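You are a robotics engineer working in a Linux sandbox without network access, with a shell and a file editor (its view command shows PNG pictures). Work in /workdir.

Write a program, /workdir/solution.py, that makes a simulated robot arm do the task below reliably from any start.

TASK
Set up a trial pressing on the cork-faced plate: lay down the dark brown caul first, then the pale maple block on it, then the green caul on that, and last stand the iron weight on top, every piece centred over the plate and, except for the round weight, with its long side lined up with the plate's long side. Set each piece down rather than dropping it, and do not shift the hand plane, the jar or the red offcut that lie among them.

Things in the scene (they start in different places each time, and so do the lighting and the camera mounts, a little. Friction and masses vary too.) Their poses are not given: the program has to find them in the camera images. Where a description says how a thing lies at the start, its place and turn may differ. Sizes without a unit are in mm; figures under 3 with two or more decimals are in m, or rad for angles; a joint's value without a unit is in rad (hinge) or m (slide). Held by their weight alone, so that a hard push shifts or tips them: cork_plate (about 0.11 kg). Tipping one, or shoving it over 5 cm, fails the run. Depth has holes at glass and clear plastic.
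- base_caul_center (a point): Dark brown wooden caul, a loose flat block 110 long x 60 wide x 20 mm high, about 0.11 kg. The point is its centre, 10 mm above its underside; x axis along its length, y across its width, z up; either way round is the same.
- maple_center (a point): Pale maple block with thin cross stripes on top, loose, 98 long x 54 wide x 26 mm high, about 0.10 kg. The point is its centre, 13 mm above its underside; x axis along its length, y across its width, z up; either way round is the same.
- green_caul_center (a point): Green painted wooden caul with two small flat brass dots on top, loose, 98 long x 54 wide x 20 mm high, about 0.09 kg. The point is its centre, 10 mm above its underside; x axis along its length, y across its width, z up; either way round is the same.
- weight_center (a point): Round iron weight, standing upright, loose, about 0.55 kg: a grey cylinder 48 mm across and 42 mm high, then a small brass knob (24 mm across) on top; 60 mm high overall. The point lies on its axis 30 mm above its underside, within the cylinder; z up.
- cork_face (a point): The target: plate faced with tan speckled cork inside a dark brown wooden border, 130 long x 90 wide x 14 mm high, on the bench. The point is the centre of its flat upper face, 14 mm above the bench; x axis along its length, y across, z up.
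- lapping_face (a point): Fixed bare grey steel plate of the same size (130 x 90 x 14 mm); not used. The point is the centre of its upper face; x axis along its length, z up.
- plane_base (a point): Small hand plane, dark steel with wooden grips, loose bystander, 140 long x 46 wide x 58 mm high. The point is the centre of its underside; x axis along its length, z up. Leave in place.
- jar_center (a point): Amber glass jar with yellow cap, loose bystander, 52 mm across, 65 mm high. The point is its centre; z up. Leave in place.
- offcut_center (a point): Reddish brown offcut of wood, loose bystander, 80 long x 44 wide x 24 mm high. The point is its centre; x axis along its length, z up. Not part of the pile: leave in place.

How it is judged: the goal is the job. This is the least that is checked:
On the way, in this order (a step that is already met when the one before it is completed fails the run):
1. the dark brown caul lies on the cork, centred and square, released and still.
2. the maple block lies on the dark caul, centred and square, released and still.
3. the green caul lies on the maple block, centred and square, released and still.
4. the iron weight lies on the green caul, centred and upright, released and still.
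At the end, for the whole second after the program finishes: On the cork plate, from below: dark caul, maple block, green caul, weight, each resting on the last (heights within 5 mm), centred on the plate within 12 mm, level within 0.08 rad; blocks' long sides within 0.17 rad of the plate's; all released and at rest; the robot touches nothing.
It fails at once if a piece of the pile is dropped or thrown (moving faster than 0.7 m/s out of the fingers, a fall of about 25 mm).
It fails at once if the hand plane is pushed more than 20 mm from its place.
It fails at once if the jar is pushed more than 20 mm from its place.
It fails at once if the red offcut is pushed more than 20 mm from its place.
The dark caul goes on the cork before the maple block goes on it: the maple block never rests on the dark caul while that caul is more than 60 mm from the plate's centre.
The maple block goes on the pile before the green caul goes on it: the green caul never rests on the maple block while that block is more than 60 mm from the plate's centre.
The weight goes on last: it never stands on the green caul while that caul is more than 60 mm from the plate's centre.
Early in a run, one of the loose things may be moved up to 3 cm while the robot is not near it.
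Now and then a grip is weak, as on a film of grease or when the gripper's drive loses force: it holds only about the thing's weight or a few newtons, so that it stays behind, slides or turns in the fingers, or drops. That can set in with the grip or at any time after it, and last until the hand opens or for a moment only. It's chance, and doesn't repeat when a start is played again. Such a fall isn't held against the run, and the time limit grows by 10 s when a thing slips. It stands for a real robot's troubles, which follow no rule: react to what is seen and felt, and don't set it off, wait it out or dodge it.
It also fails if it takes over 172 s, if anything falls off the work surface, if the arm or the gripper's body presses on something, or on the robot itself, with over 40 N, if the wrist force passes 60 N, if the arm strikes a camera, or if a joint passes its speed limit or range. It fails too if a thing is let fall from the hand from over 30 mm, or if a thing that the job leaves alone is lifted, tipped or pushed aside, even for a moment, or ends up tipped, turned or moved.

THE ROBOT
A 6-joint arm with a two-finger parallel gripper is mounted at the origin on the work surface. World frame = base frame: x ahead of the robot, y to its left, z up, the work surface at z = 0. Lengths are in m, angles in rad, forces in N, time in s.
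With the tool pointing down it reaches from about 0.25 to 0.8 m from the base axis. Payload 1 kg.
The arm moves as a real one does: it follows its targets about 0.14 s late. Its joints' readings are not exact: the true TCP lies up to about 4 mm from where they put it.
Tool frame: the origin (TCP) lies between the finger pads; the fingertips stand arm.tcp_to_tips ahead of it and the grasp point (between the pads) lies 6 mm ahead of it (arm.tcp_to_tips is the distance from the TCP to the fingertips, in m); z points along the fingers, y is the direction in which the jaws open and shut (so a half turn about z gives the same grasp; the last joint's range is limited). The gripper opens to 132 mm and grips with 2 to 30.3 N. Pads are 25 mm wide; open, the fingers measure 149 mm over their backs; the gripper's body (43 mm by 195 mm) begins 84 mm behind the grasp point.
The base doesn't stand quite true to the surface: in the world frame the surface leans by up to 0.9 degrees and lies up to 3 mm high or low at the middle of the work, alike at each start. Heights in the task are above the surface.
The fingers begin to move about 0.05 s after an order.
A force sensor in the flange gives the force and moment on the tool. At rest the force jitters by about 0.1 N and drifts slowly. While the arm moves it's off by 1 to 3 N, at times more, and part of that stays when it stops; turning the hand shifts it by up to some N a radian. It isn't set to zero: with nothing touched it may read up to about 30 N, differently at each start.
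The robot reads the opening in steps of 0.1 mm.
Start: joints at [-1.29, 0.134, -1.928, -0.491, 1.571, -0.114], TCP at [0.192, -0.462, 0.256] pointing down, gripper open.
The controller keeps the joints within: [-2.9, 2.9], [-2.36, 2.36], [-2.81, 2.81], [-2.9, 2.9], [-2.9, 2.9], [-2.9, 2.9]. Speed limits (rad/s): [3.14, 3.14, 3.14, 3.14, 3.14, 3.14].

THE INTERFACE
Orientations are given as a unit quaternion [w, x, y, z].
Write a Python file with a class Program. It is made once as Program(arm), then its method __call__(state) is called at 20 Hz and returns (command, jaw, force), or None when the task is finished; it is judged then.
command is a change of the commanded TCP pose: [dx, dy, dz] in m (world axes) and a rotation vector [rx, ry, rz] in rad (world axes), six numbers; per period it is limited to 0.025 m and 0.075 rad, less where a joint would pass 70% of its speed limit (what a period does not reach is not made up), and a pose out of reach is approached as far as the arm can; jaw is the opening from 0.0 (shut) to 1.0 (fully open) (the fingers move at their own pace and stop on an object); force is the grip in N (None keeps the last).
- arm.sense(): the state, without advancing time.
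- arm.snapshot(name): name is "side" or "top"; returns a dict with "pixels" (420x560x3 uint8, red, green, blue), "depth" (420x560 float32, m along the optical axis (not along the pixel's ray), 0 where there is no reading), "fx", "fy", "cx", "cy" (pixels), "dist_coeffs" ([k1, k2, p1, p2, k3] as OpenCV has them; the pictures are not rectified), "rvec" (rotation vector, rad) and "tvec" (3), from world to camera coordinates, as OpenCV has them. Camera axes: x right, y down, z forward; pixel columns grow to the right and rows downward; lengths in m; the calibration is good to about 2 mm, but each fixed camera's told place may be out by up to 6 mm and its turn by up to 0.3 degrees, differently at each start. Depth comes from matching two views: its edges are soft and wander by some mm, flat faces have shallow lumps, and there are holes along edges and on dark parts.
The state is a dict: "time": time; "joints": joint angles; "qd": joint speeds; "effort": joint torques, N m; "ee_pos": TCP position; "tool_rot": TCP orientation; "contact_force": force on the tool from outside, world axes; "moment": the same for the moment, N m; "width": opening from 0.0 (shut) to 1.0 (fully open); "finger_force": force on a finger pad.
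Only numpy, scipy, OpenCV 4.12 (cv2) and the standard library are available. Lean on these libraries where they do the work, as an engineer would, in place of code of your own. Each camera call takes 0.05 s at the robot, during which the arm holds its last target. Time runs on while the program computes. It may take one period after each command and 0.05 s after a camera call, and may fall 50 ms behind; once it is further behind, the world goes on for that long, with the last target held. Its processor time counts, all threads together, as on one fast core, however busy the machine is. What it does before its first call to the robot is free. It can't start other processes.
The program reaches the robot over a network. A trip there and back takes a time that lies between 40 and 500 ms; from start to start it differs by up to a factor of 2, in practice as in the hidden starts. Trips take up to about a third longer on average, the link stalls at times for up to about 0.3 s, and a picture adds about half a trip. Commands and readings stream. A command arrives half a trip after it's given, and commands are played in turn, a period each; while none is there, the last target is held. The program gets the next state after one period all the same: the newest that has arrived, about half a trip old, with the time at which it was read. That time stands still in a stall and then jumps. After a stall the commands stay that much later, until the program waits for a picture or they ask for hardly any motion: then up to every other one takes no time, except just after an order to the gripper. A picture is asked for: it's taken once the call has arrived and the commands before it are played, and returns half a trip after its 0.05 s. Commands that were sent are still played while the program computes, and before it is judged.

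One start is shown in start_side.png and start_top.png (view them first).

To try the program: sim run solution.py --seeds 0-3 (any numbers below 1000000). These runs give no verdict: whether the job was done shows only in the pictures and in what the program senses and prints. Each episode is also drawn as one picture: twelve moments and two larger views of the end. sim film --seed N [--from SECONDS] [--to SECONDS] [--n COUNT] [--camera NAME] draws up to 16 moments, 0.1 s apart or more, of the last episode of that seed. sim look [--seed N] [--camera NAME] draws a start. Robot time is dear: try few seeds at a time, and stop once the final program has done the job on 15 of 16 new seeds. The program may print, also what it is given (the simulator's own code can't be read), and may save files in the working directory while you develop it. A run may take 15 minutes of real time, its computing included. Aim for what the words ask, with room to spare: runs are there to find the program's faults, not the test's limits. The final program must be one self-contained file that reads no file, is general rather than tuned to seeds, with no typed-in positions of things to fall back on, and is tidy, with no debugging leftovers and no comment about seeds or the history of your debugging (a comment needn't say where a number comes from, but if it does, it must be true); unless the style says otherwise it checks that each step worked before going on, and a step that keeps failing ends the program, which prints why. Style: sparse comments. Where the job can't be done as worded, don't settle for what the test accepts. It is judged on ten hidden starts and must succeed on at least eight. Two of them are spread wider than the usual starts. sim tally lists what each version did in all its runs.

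```bash
cd /workdir; ls -la; sim --help; nproc; python3 -V
```

View /workdir/start_side.png

View /workdir/start_top.png

```text
total 620
drwxr-xr-x  3 agent agent   4096 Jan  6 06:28 .
drwxr-xr-x 23 root  root    4096 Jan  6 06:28 ..
drwxr-xr-x  2 agent agent   4096 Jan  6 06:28 pics
-rw-r--r--  1 agent agent 302472 Jan  1  1970 start_side.png
-rw-r--r--  1 agent agent 318977 Jan  1  1970 start_top.png
usage: sim [-h] {run,look,film,tally} ...

positional arguments:
  {run,look,film,tally}

options:
  -h, --help            show this help message and exit
4
Python 3.13.15
```

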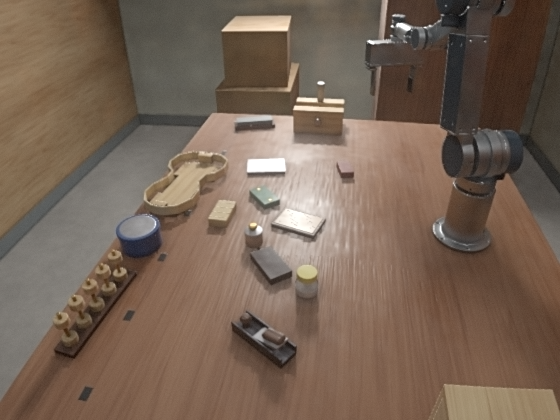

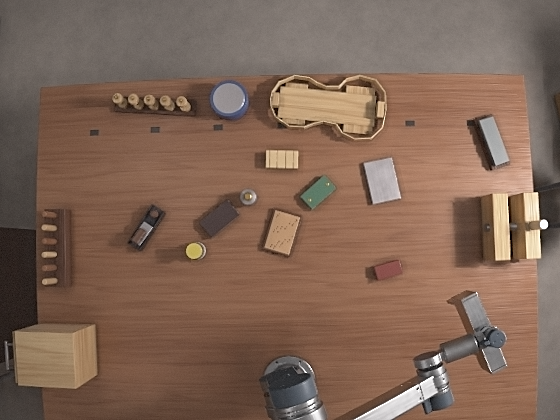

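```bash
cd /workdir; sim run --help; sim look --help; sim film --help; sim tally --help; ls pics; for s in 1 2 3 4 5 6; do sim look --seed $s --camera top; done; python3 -c "import cv2,scipy,numpy;print(cv2.__version__,scipy.__version__,numpy.__version__)"; pip list 2>/dev/null
```

```text
usage: sim run [-h] [--seeds SEEDS] [--film] program

positional arguments:
  program

options:
  -h, --help     show this help message and exit
  --seeds SEEDS
  --film
usage: sim look [-h] [--seed SEED] [--camera CAMERA]

options:
  -h, --help       show this help message and exit
  --seed SEED
  --camera CAMERA
usage: sim film [-h] [--seed SEED] [--from START] [--to STOP] [--n N]
                [--camera CAMERA]

options:
  -h, --help       show this help message and exit
  --seed SEED
  --from START
  --to STOP
  --n N
  --camera CAMERA
usage: sim tally [-h] [program]

positional arguments:
  program

options:
  -h, --help  show this help message and exit
picture: /workdir/pics/look_1.png
picture: /workdir/pics/look_2.png
picture: /workdir/pics/look_3.png
picture: /workdir/pics/look_4.png
picture: /workdir/pics/look_5.png
picture: /workdir/pics/look_6.png
4.12.0 1.16.1 2.3.5
```

```bash
cd /workdir; python3 -c "
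import cv2,numpy as np
im=[cv2.imread(f'pics/look_{i}.png') for i in range(1,7)]
print(im[0].shape)
cv2.imwrite('m.png',np.vstack([np.hstack(im[:3]),np.hstack(im[3:])]))"
```

View /workdir/m.png

```text
(420, 560, 3)
```

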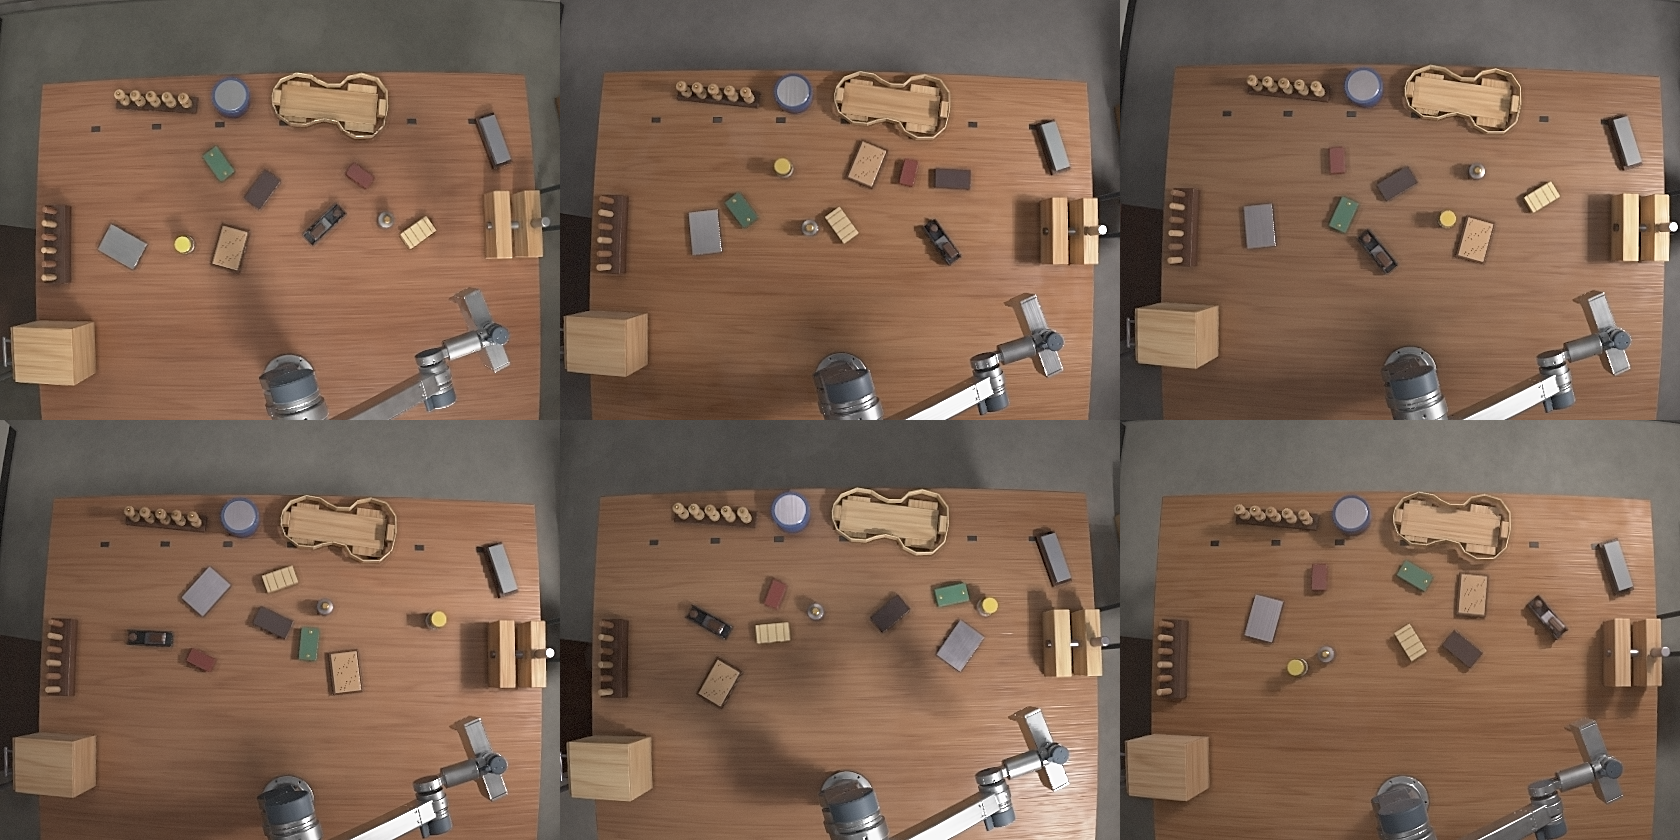

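```bash
cd /workdir; mkdir -p data; cat > probe.py <<'E'
import pickle,time,os,numpy as np
class Program:
    def __init__(s,arm):
        s.arm=arm
        print([a for a in dir(arm) if not a.startswith('_')], arm.tcp_to_tips)
    def __call__(s,st):
        print(st)
        d={'st':st,'shots':[]}
        for n in ['top','side','top','side','top']:
            d['shots'].append((n,s.arm.snapshot(n))); print(s.arm.sense()['time'])
        pickle.dump(d,open(f'data/p_{time.time_ns()}.pkl','wb'))
        return None
E
time sim run probe.py --seeds 0-5; ls data pics
```

```text
seed 0: ran (2.61 s)
  peaks (forces smoothed over 0.04 s; joint_speed as a share of its limit): {'wrist_N': 0.01, 'joint_speed': 0.0}
  printed:
    ['Unreachable', 'sense', 'snapshot', 'tcp_to_tips'] 0.017
    {'time': 0.0, 'joints': array([-1.28980491,  0.13446672, -1.92931549, -0.49062525,  1.57079852,
           -0.11381186]), 'qd': array([ 0.000729  , -0.00053161, -0.00182072, -0.00064626, -0.00143837,
           -0.00036441]), 'effort': array([ 2.65195292e-02, -1.67408856e+01,  9.57941808e+00, -1.95905295e+00,
           -1.73640928e-03,  1.01043135e-02]), 'ee_pos': array([ 0.19213868, -0.46101304,  0.25460159]), 'tool_rot': array([-7.62852077e-04,  8.32053085e-01, -5.54694754e-01, -9.00670532e-04]), 'contact_force': array([  7.62413051,  14.13732396, -23.64708455]), 'moment': array([ 0.45058204, -0.0343752 ,  0.1260343 ]), 'finger_force': 0.0, 'width': 0.9996206373292869}
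    0.1833
    0.45
    0.7083
    0.975
    1.2417
seed 1: ran (2.78 s)
  peaks (forces smoothed over 0.04 s; joint_speed as a share of its limit): {'wrist_N': 0.01, 'joint_speed': 0.0}
  printed:
    ['Unreachable', 'sense', 'snapshot', 'tcp_to_tips'] 0.017
    {'time': 0.0, 'joints': array([-1.28979941,  0.13447176, -1.92932316, -0.49063072,  1.57080008,
           -0.11379732]), 'qd': array([-4.59705475e-04,  3.06339741e-04, -1.56719195e-03, -2.38722410e-06,
            1.86941932e-03,  1.13546075e-03]), 'effort': array([  0.03200978, -16.77408514,   9.59194874,  -1.95529306,
             0.02624069,   0.02355393]), 'ee_pos': array([ 0.19214106, -0.46101035,  0.25459651]), 'tool_rot': array([-7.65770609e-04,  8.32050573e-01, -5.54698515e-01, -9.02938541e-04]), 'contact_force': array([  1.96265332, -13.84560614,  -6.10765178]), 'moment': array([0.04071332, 0.00794674, 0.0145032 ]), 'finger_force': 0.0, 'width': 0.9996206373292869}
    0.2083
    0.5167
    0.8083
    1.1083
    1.4
seed 2: ran (2.42 s)
  peaks (forces smoothed over 0.04 s; joint_speed as a share of its limit): {'wrist_N': 0.01, 'joint_speed': 0.0}
  printed:
    ['Unreachable', 'sense', 'snapshot', 'tcp_to_tips'] 0.017
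    {'time': 0.0, 'joints': array([-1.28979201,  0.13447194, -1.92931962, -0.49062576,  1.5707941 ,
           -0.11379291]), 'qd': array([-0.00067407, -0.00076689,  0.0009938 ,  0.00068936,  0.0010365 ,
           -0.00162837]), 'effort': array([ 2.66104809e-02, -1.67964022e+01,  9.57842867e+00, -1.95955766e+00,
            5.60885813e-04, -1.82600671e-02]), 'ee_pos': array([ 0.1921434 , -0.46100951,  0.25459723]), 'tool_rot': array([-7.64001820e-04,  8.32051403e-01, -5.54697268e-01, -9.05489106e-04]), 'contact_force': array([ -0.57465203,  -4.9734083 , -20.39124549]), 'moment': array([ 0.13042494, -0.30219986,  0.07182399]), 'finger_force': 0.0, 'width': 0.9996206373292869}
    0.1667
    0.3833
    0.6083
    0.8333
    1.0583
seed 3: ran (2.95 s)
  peaks (forces smoothed over 0.04 s; joint_speed as a share of its limit): {'wrist_N': 0.01, 'joint_speed': 0.0}
  printed:
    ['Unreachable', 'sense', 'snapshot', 'tcp_to_tips'] 0.017
    {'time': 0.0, 'joints': array([-1.28979735,  0.13447096, -1.92932512, -0.49062639,  1.57080748,
           -0.11380021]), 'qd': array([-9.57152719e-04,  8.62184315e-04,  8.88091688e-05,  1.03153637e-03,
           -3.44648300e-04, -1.22469678e-03]), 'effort': array([ 5.42034528e-03, -1.68338971e+01,  9.57272491e+00, -1.93115361e+00,
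            1.25080729e-02, -3.65352919e-03]), 'ee_pos': array([ 0.19214299, -0.46100804,  0.25459536]), 'tool_rot': array([-7.70367792e-04,  8.32051944e-01, -5.54696452e-01, -9.02645721e-04]), 'contact_force': array([6.78480331, 0.22946643, 1.13509959]), 'moment': array([-0.01592583, -0.08729975,  0.06222126]), 'finger_force': 0.0, 'width': 0.9996206373292869}
    0.225
    0.5583
    0.875
    1.2083
    1.5583
seed 4: ran (2.53 s)
  peaks (forces smoothed over 0.04 s; joint_speed as a share of its limit): {'wrist_N': 0.01, 'joint_speed': 0.0}
  printed:
    ['Unreachable', 'sense', 'snapshot', 'tcp_to_tips'] 0.017
    {'time': 0.0, 'joints': array([-1.28979812,  0.13447199, -1.92932118, -0.49062198,  1.57080122,
           -0.11380059]), 'qd': array([-3.18454404e-04,  4.10370080e-04, -5.88244455e-04, -6.98135281e-04,
           -7.98452749e-04,  4.44852791e-05]), 'effort': array([ 2.21951530e-02, -1.68160461e+01,  9.57261151e+00, -1.94951759e+00,
           -2.20811188e-02, -1.38772710e-02]), 'ee_pos': array([ 0.19214159, -0.46100904,  0.25459593]), 'tool_rot': array([-7.68465899e-04,  8.32051836e-01, -5.54696613e-01, -9.05236917e-04]), 'contact_force': array([-17.17701843,  -1.67021005,  -5.0615389 ]), 'moment': array([-0.08123926,  0.46892408,  0.140933  ]), 'finger_force': 0.0, 'width': 0.9996206373292869}
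    0.1833
    0.4333
    0.6833
    0.925
    1.1667
seed 5: ran (2.77 s)
  peaks (forces smoothed over 0.04 s; joint_speed as a share of its limit): {'wrist_N': 0.01, 'joint_speed': 0.0}
  printed:
    ['Unreachable', 'sense', 'snapshot', 'tcp_to_tips'] 0.017
    {'time': 0.0, 'joints': array([-1.28979693,  0.13446616, -1.92932261, -0.49063477,  1.57080227,
           -0.1138075 ]), 'qd': array([ 0.00033651,  0.00181747, -0.00093735, -0.00146508,  0.00052472,
           -0.00039144]), 'effort': array([ 2.46994459e-02, -1.68624483e+01,  9.54725287e+00, -1.93784841e+00,
           -2.88762800e-02,  1.17641882e-02]), 'ee_pos': array([ 0.19214289, -0.46101069,  0.25460017]), 'tool_rot': array([-7.63318158e-04,  8.32054088e-01, -5.54693252e-01, -8.98333572e-04]), 'contact_force': array([  3.02032392, -16.5501801 ,  -3.31371908]), 'moment': array([-1.14132771, -0.11700702, -0.46946765]), 'finger_force': 0.0, 'width': 0.9996206373292869}
    0.2083
    0.4917
    0.8
    1.1
    1.3833
6 run
data:
p_1799216938662923580.pkl
p_1799216938719628166.pkl
p_1799216938737768375.pkl
p_1799216939087850155.pkl
p_1799216941359499849.pkl
p_1799216941406214516.pkl

pics:
look_1.png
look_2.png
look_3.png
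look_4.png
look_5.png
look_6.png

real	0m6.375s
user	0m0.027s
sys	0m0.004s
```

```bash
cd /workdir; cat > v.py <<'E'
import pickle,glob,cv2,numpy as np
np.set_printoptions(precision=4,suppress=True)
def cloud(s):
    h,w=s['depth'].shape
    K=np.array([[s['fx'],0,s['cx']],[0,s['fy'],s['cy']],[0,0,1]])
    uv=np.stack(np.meshgrid(np.arange(w),np.arange(h)),-1).reshape(-1,1,2).astype(np.float64)
    n=cv2.undistortPoints(uv,K,np.array(s['dist_coeffs'])).reshape(h,w,2)
    R=cv2.Rodrigues(np.array(s['rvec']))[0];t=np.array(s['tvec'])
    P=np.dstack([n,np.ones((h,w))])*s['depth'][...,None]
    return (P-t)@R
rows=[]
for f in sorted(glob.glob('data/p_*')):
    d=pickle.load(open(f,'rb'))
    for n,s in d['shots'][:2]:
        R=cv2.Rodrigues(np.array(s['rvec']))[0]
        print(n,s['fx'],s['fy'],s['cx'],s['cy'],s['dist_coeffs'],-R.T@s['tvec'],R[2])
        P=cloud(s); ok=s['depth']>0
        m=ok&(P[...,0]>.2)&(P[...,0]<.7)&(abs(P[...,1])<.5)&(abs(P[...,2])<.03)
        Q=P[m];A=np.c_[Q[:,0]-.45,Q[:,1],np.ones(len(Q))];k=np.ones(len(Q),bool)
        for i in range(6):
            c=np.linalg.lstsq(A[k],Q[k,2],rcond=None)[0];r=Q[:,2]-A@c;k=abs(r)<2.5*r[k].std()
        print('  plane',c,r[k].std())
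        H=P[...,2]-(c[0]*(P[...,0]-.45)+c[1]*P[...,1]+c[2])
        v=cv2.applyColorMap(np.clip((H+.01)/.08*255,0,255).astype(np.uint8),cv2.COLORMAP_TURBO);v[~ok]=0
        if n=='top': sl=np.s_[110:300,90:470]
        else: sl=np.s_[130:380,130:400]
        rows.append((n,np.vstack([s['pixels'][...,::-1][sl],v[sl]])))
    a,b=d['shots'][0][1],d['shots'][2][1]
    k=(a['depth']>0)&(b['depth']>0)
    print('  rep',np.median(abs(a['depth']-b['depth'])[k]),np.std(a['pixels'].astype(float)-b['pixels']))
cv2.imwrite('m.png',cv2.resize(np.hstack([r for n,r in rows if n=='top'][:2]),None,fx=2.6,fy=2.6,interpolation=cv2.INTER_NEAREST))
cv2.imwrite('m2.png',cv2.resize(np.hstack([r for n,r in rows if n=='side'][:2]),None,fx=3,fy=3,interpolation=cv2.INTER_NEAREST))
E
python3 v.py
```

View /workdir/m.png

View /workdir/m2.png

```text
top 529.0092799195711 529.0092799195711 289.64911147605267 206.81681679320266 [-0.1984  0.      0.      0.      0.    ] [0.3891 0.0039 1.6015] [ 0.085  -0.0132 -0.9963]
  plane [0.0059 0.0065 0.0047] 0.0052594623236497514
side 416.08569018031545 416.08569018031545 280.7869435899885 204.66285110242518 [-0.1297  0.      0.      0.      0.    ] [0.3393 0.9519 0.6978] [ 0.1637 -0.8199 -0.5487]
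  plane [ 0.0018  0.0073 -0.0046] 0.0024423536038018514
  rep 0.004826784 2.8358490687777342
top 529.0092799195711 529.0092799195711 289.64911147605267 206.81681679320266 [-0.1984  0.      0.      0.      0.    ] [ 0.3776 -0.013   1.5962] [ 0.0873  0.0069 -0.9962]
  plane [-0.008   0.0107  0.0085] 0.004901970622808704
side 416.08569018031545 416.08569018031545 280.7869435899885 204.66285110242518 [-0.1297  0.      0.      0.      0.    ] [0.343  0.9481 0.676 ] [ 0.1493 -0.826  -0.5436]
  plane [-0.0048  0.0035 -0.008 ] 0.0023464844738681294
  rep 0.004733801 2.716935631094611
top 529.0092799195711 529.0092799195711 289.64911147605267 206.81681679320266 [-0.1984  0.      0.      0.      0.    ] [ 0.4021 -0.0129  1.6023] [ 0.0615  0.0119 -0.998 ]
  plane [-0.0036  0.0016  0.0024] 0.005461888988313096
side 416.08569018031545 416.08569018031545 280.7869435899885 204.66285110242518 [-0.1297  0.      0.      0.      0.    ] [0.3229 0.9577 0.6624] [ 0.1559 -0.8444 -0.5126]
  plane [-0.0009 -0.0008  0.0035] 0.00237916827537631
  rep 0.004740119 2.8521821762284802
top 529.0092799195711 529.0092799195711 289.64911147605267 206.81681679320266 [-0.1984  0.      0.      0.      0.    ] [ 0.3951 -0.0235  1.575 ] [ 0.0803  0.0034 -0.9968]
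  plane [-0.004   0.0064  0.0048] 0.004857144858934857
side 416.08569018031545 416.08569018031545 280.7869435899885 204.66285110242518 [-0.1297  0.      0.      0.      0.    ] [0.3434 0.9338 0.6615] [ 0.1536 -0.8297 -0.5367]
  plane [-0.0058  0.0067 -0.0083] 0.0024434061206329277
  rep 0.004565954 2.8127619068730825
top 529.0092799195711 529.0092799195711 289.64911147605267 206.81681679320266 [-0.1984  0.      0.      0.      0.    ] [ 0.3787 -0.0261  1.5995] [ 0.0897  0.0169 -0.9958]
  plane [-0.0052  0.0059 -0.0025] 0.005029036190024867
side 416.08569018031545 416.08569018031545 280.7869435899885 204.66285110242518 [-0.1297  0.      0.      0.      0.    ] [0.3587 0.9208 0.6904] [ 0.1199 -0.8243 -0.5533]
  plane [-0.0057  0.0068 -0.0057] 0.0022553385034545705
  rep 0.004843235 2.8429045566788087
top 529.0092799195711 529.0092799195711 289.64911147605267 206.81681679320266 [-0.1984  0.      0.      0.      0.    ] [ 0.3876 -0.0011  1.5872] [ 0.0767 -0.0088 -0.997 ]
  plane [-0.0032  0.0062  0.0043] 0.005244332368777263
side 416.08569018031545 416.08569018031545 280.7869435899885 204.66285110242518 [-0.1297  0.      0.      0.      0.    ] [0.326  0.9447 0.6815] [ 0.1602 -0.8326 -0.5302]
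  plane [-0.0031  0.0063 -0.0041] 0.002428586738070961
  rep 0.004702568 2.8639415341611
```

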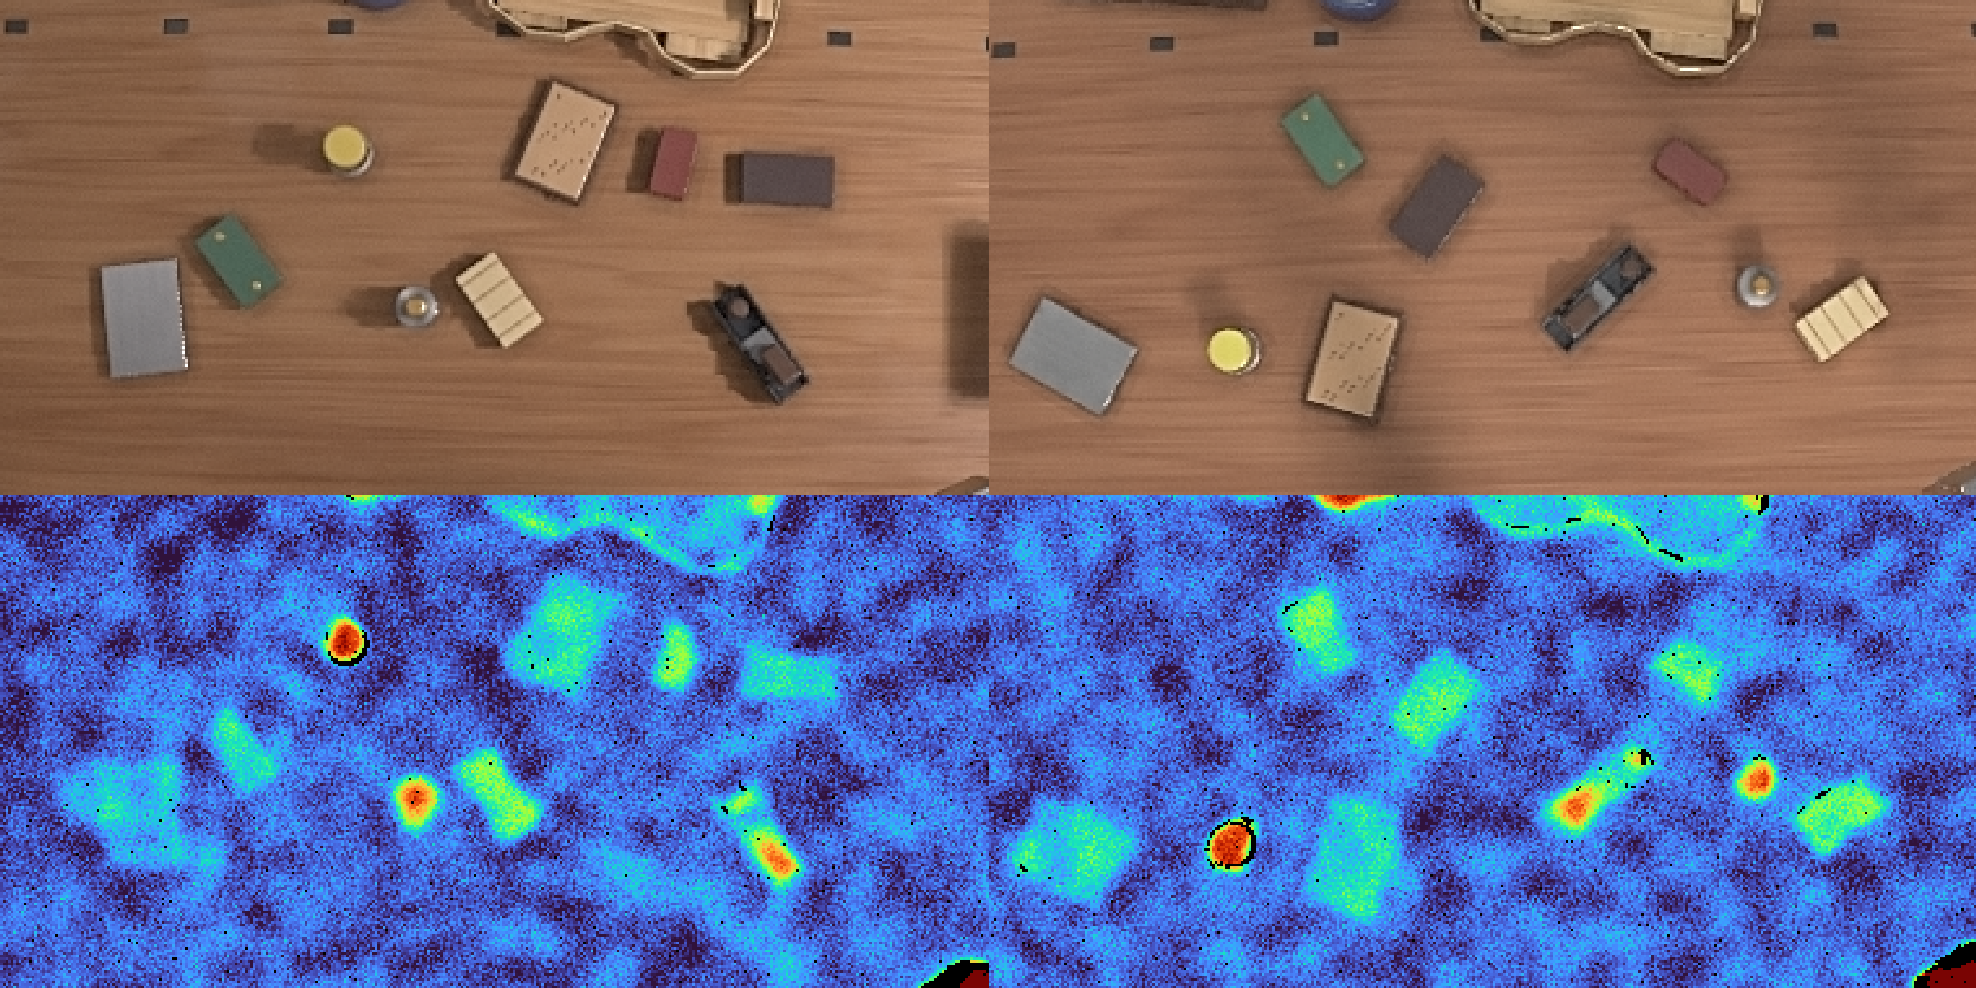

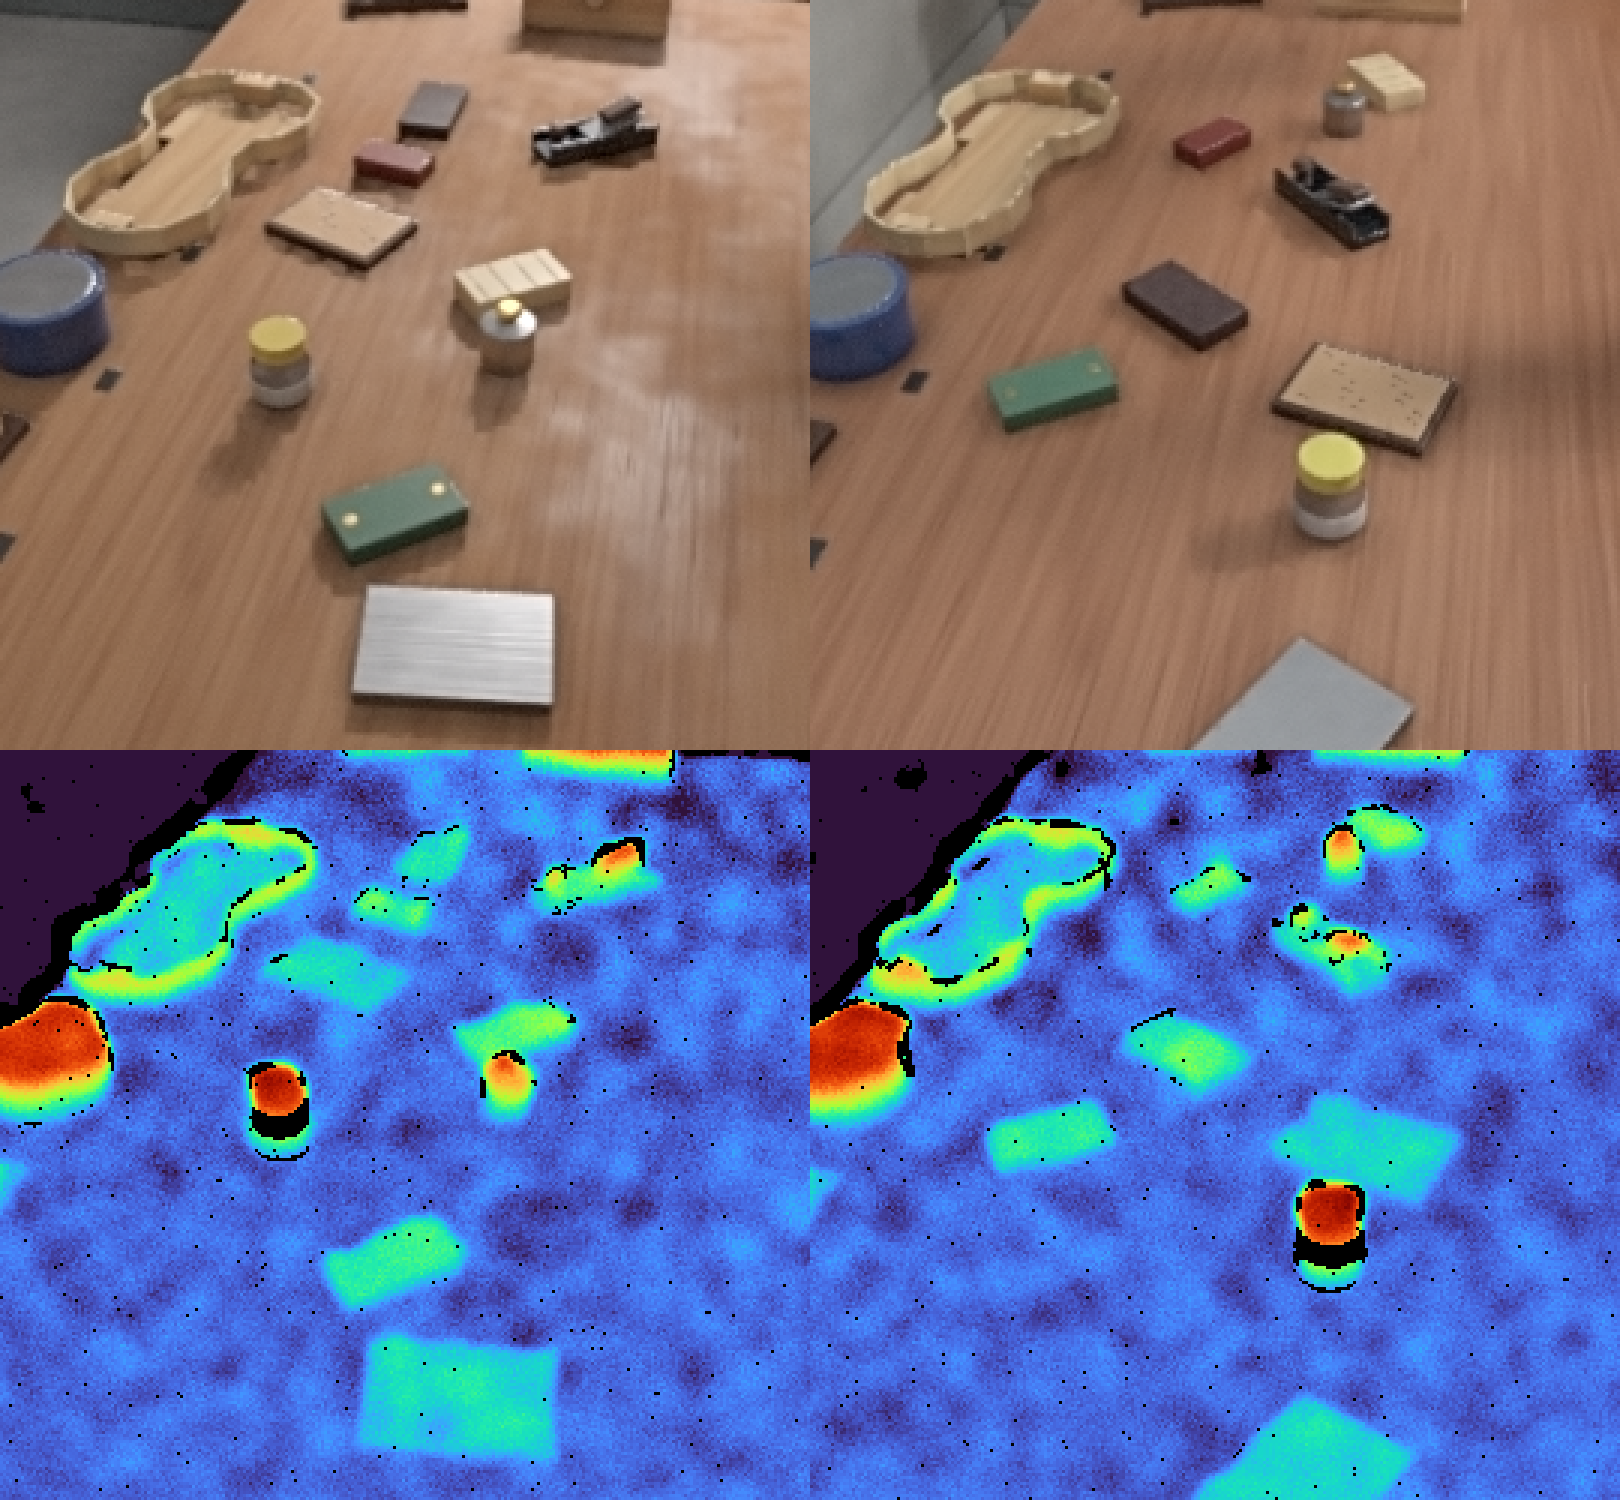

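```bash
cd /workdir; cat > probe2.py <<'E'
import pickle,time,numpy as np
from scipy.spatial.transform import Rotation as Ro
def yaw_of(st):
    w,x,y,z=st['tool_rot'];R=Ro.from_quat([x,y,z,w]).as_matrix();return np.arctan2(R[1,0],R[0,0])
class Program:
    def __init__(s,arm):
        s.arm=arm;s.g=s.run();s.log=[];s.shots=[];s.jaw=1.;s.tag=''
    def __call__(s,st):
        s.st=st
        c=next(s.g,None)
        if c is None:
            pickle.dump((s.log,s.shots),open(f'data/q_{time.time_ns()}.pkl','wb'));return None
        s.p=s.p+c;s.log.append((st,s.p.copy(),s.tag))
        return np.r_[c[:3],0,0,c[3]],s.jaw,20.
    def wait(s,n):
        for _ in range(n): yield np.zeros(4)
    def go(s,t,v=.3):
        d=np.array(t)-s.p;n=int(max(np.linalg.norm(d[:3])/v,abs(d[3])/.9,.3)*1.5*20)
        u=np.linspace(0,1,n+1);u=3*u*u-2*u**3
        for k in np.diff(u): yield d*k
        yield from s.wait(14)
    def shot(s):
        s.shots.append((s.st,s.arm.snapshot('top'),s.arm.snapshot('side')))
    def run(s):
        s.p=np.r_[s.st['ee_pos'],yaw_of(s.st)]
        s.shot()
        for t in [(.5,-.3,.13,-.5),(.5,0,.13,0),(.5,0,.13,1.57),(.5,.3,.13,.5),(.65,0,.13,0),(.35,0,.13,0)]:
            yield from s.go(t);s.shot();print(np.round(s.st['ee_pos']-t[:3],4),s.st['joints'].round(3),s.st['contact_force'].round(1))
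        s.jaw=.3
        for xy in [(.31,0),(.35,.4),(.55,-.47)]:
            yield from s.go((*xy,.13,0))
            yield from s.go((*xy,.03,0));s.shot()
            f0=s.st['contact_force'][2];s.tag='touch'
            while s.st['contact_force'][2]-f0<3 and s.p[2]>.005: yield np.array([0,0,-.0002,0])
            yield from s.wait(15);s.tag=''
            print('touch',s.p,s.st['ee_pos'],s.st['contact_force'][2]-f0)
            yield from s.go((*xy,.13,0))
E
time sim run probe2.py --seeds 0; cat > v2.py <<'E'
import pickle,glob,cv2,numpy as np
import sys
np.set_printoptions(precision=4,suppress=True,linewidth=150)
log,shots=pickle.load(open(sorted(glob.glob('data/q_*'))[-1],'rb'))
def pr(s,p): return cv2.projectPoints(np.array([p],float),np.array(s['rvec']),np.array(s['tvec']),np.array([[s['fx'],0,s['cx']],[0,s['fy'],s['cy']],[0,0,1]]),np.array(s['dist_coeffs']))[0].ravel()
for i,nm in [(1,'m.png'),(2,'m2.png')]:
    t=[]
    for sh in shots[:8]:
        s=sh[i];u=pr(s,sh[0]['ee_pos']+[0,0,.05])
        t.append(cv2.resize(cv2.getRectSubPix(s['pixels'][...,::-1].copy(),(140,140),tuple(np.round(u)+.5)),None,fx=3.5,fy=3.5,interpolation=cv2.INTER_CUBIC))
    cv2.imwrite(nm,np.vstack([np.hstack(t[:4]),np.hstack(t[4:])]))
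T=[l for l in log if l[2]=='touch']
for st,p,_ in T[:100:2]: print(round(st['time'],2),round(p[2],4),st['ee_pos'][2].round(4),st['contact_force'])
E
python3 v2.py
```

View /workdir/m.png

View /workdir/m2.png

```text
seed 0: stopped at 40.23 s: the force at the wrist passed 60 N (40.23 s)
  peaks (forces smoothed over 0.04 s; joint_speed as a share of its limit): {'wrist_N': 62.11, 'joint_speed': 0.63}
  printed:
    [-0.0001 -0.0008  0.001 ] [-0.639  0.543 -1.802 -0.775  1.571 -0.138] [  3.   13.6 -23.8]
    [ 0.0002 -0.001   0.0009] [-0.116  0.377 -2.089 -0.896  1.571 -0.115] [  0.8  11.  -24.2]
    [ 0.0002 -0.0005  0.0009] [-0.115  0.377 -2.089 -0.896  1.571 -1.685] [  1.9   1.2 -24. ]
    [ 0.0002 -0.0009  0.0011] [ 0.441  0.542 -1.804 -0.776  1.571 -0.058] [ -1.3   8.7 -23.6]
    [0.0001 0.     0.001 ] [-0.087  0.684 -1.545 -0.658  1.571 -0.088] [ -0.4  11.5 -24.2]
    [ 0.0004 -0.0005  0.0008] [-0.164  0.051 -2.548 -1.028  1.571 -0.164] [  0.8  11.5 -23.2]
    touch [3.10000000e-01 1.89911355e-65 1.36000000e-02 0.00000000e+00] [ 0.31019424 -0.00067258  0.01638893] 47.270393519432915
    touch [0.35   0.4    0.0284 0.    ] [0.35663028 0.405223   0.03891202] 7.923714109309106
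seed 0 drawn, picture: /workdir/pics/film_7_0.png
1 run

real	0m23.204s
user	0m0.027s
sys	0m0.009s
Traceback (most recent call last):
  File "/workdir/v2.py", line 4, in <module>
    log,shots=pickle.load(open(sorted(glob.glob('data/q_*'))[-1],'rb'))
                               ~~~~~~~~~~~~~~~~~~~~~~~~~~~~~^^^^
IndexError: list index out of range
```

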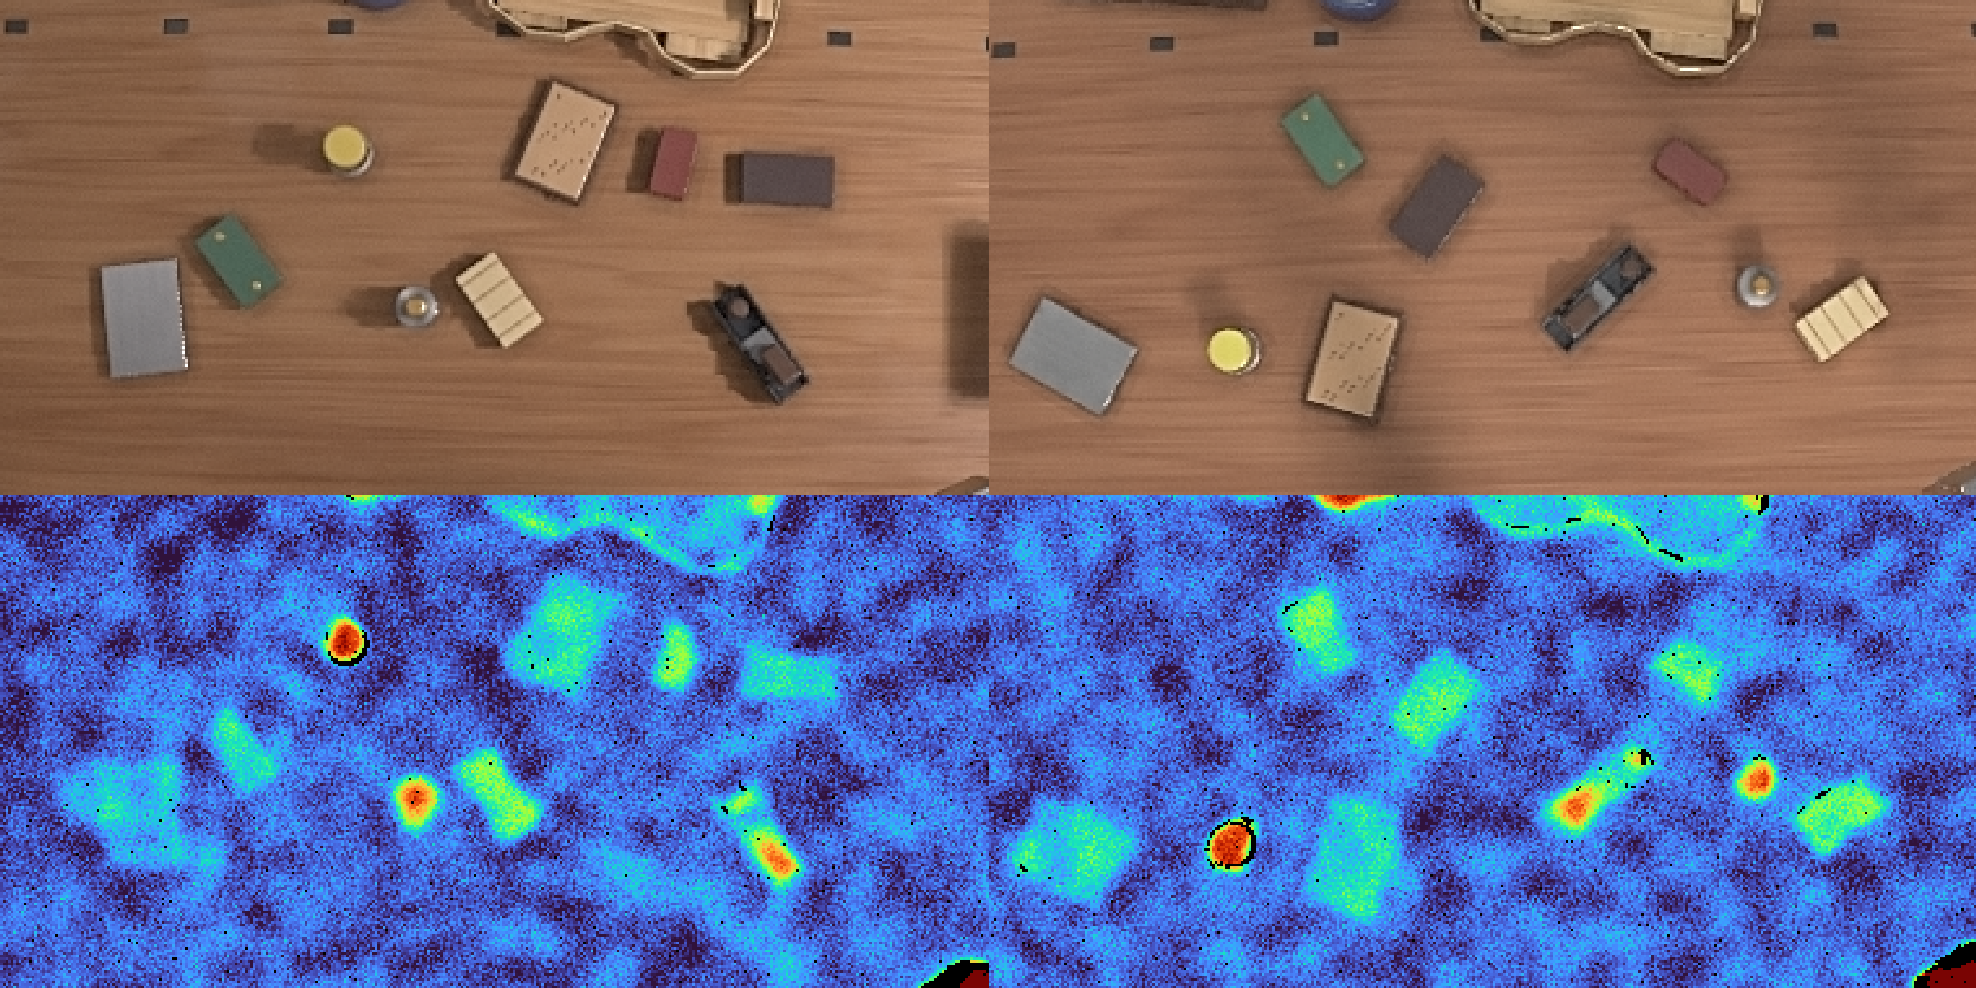

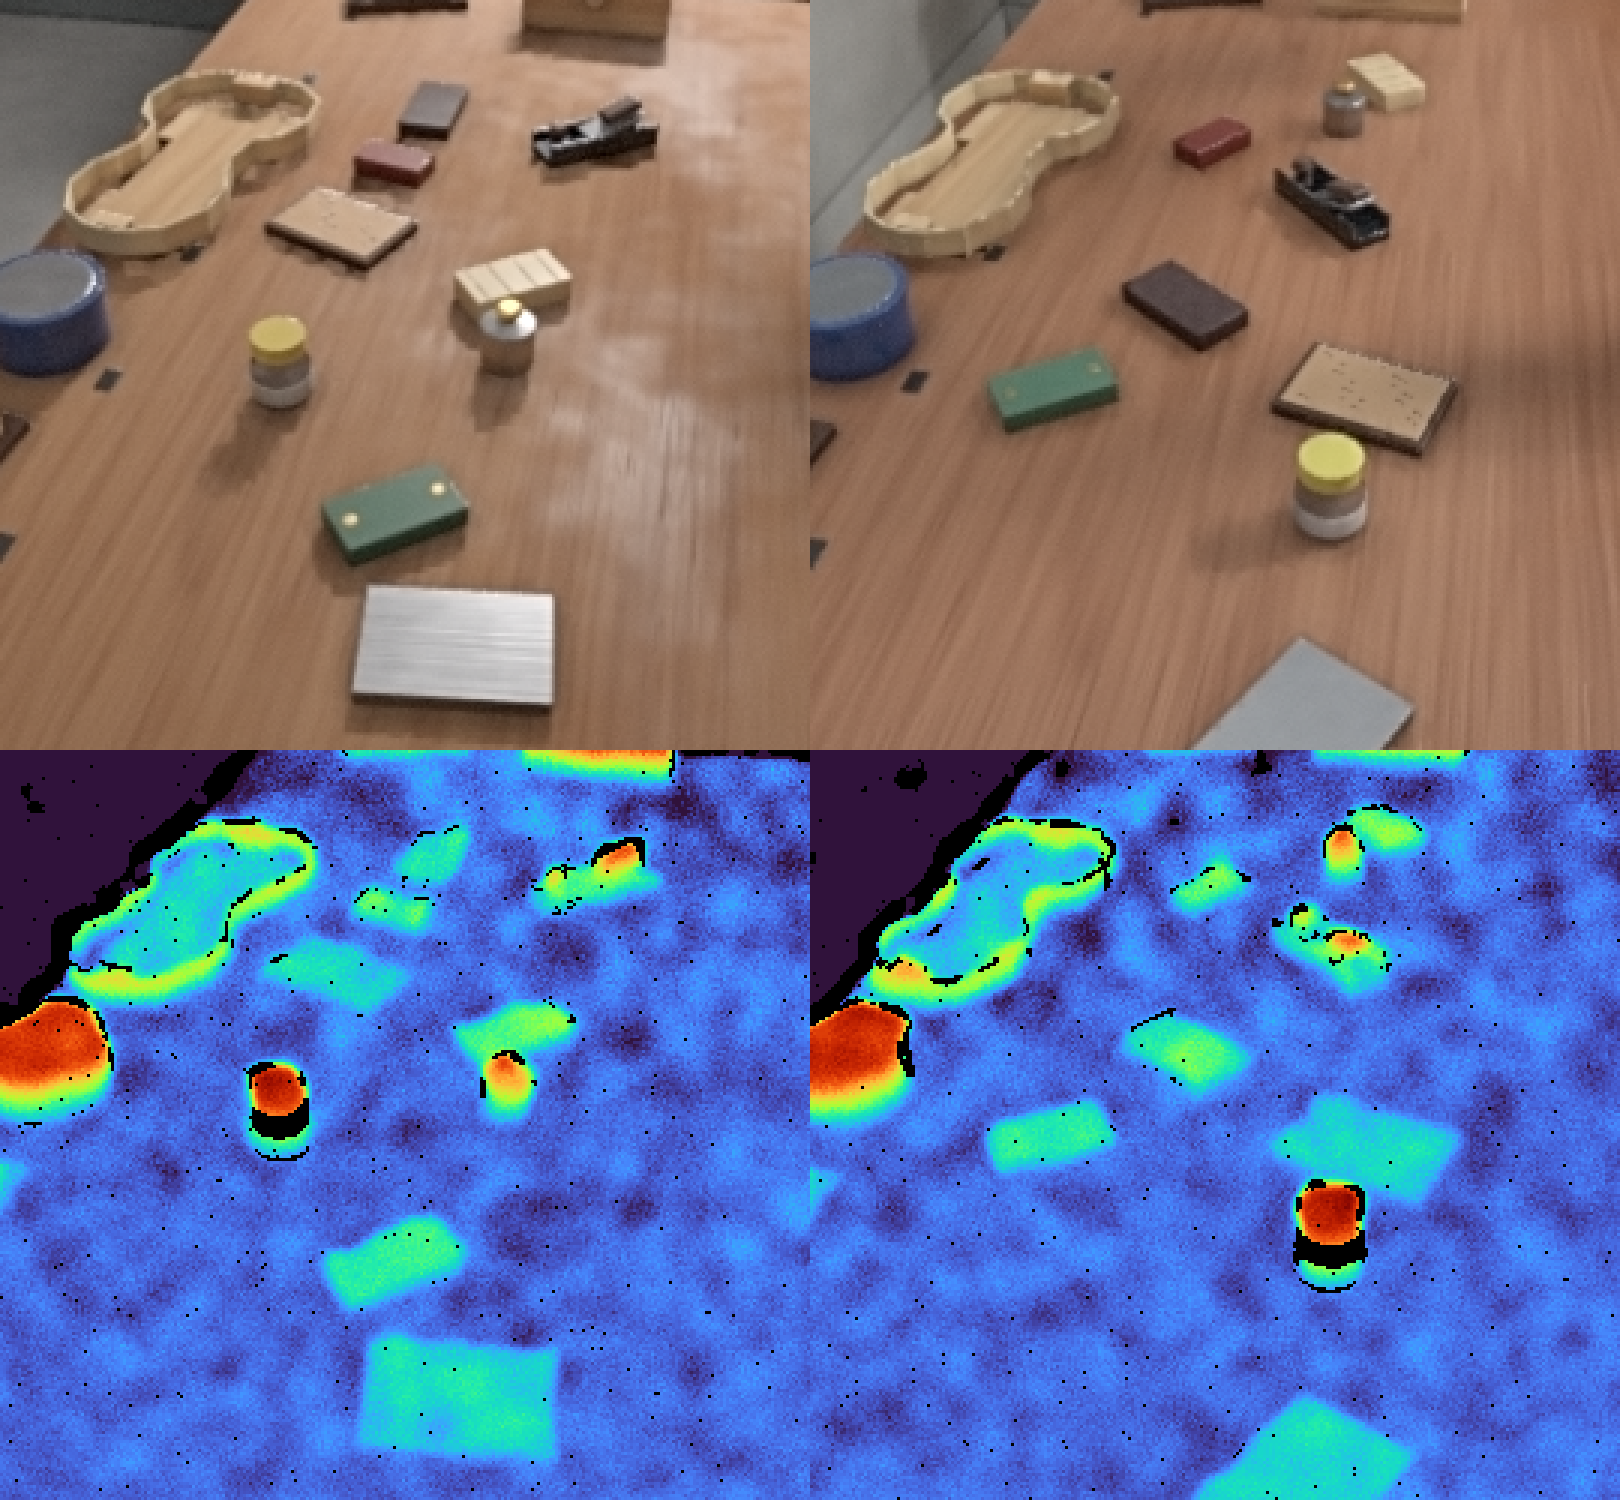

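View /workdir/pics/film_7_0.png

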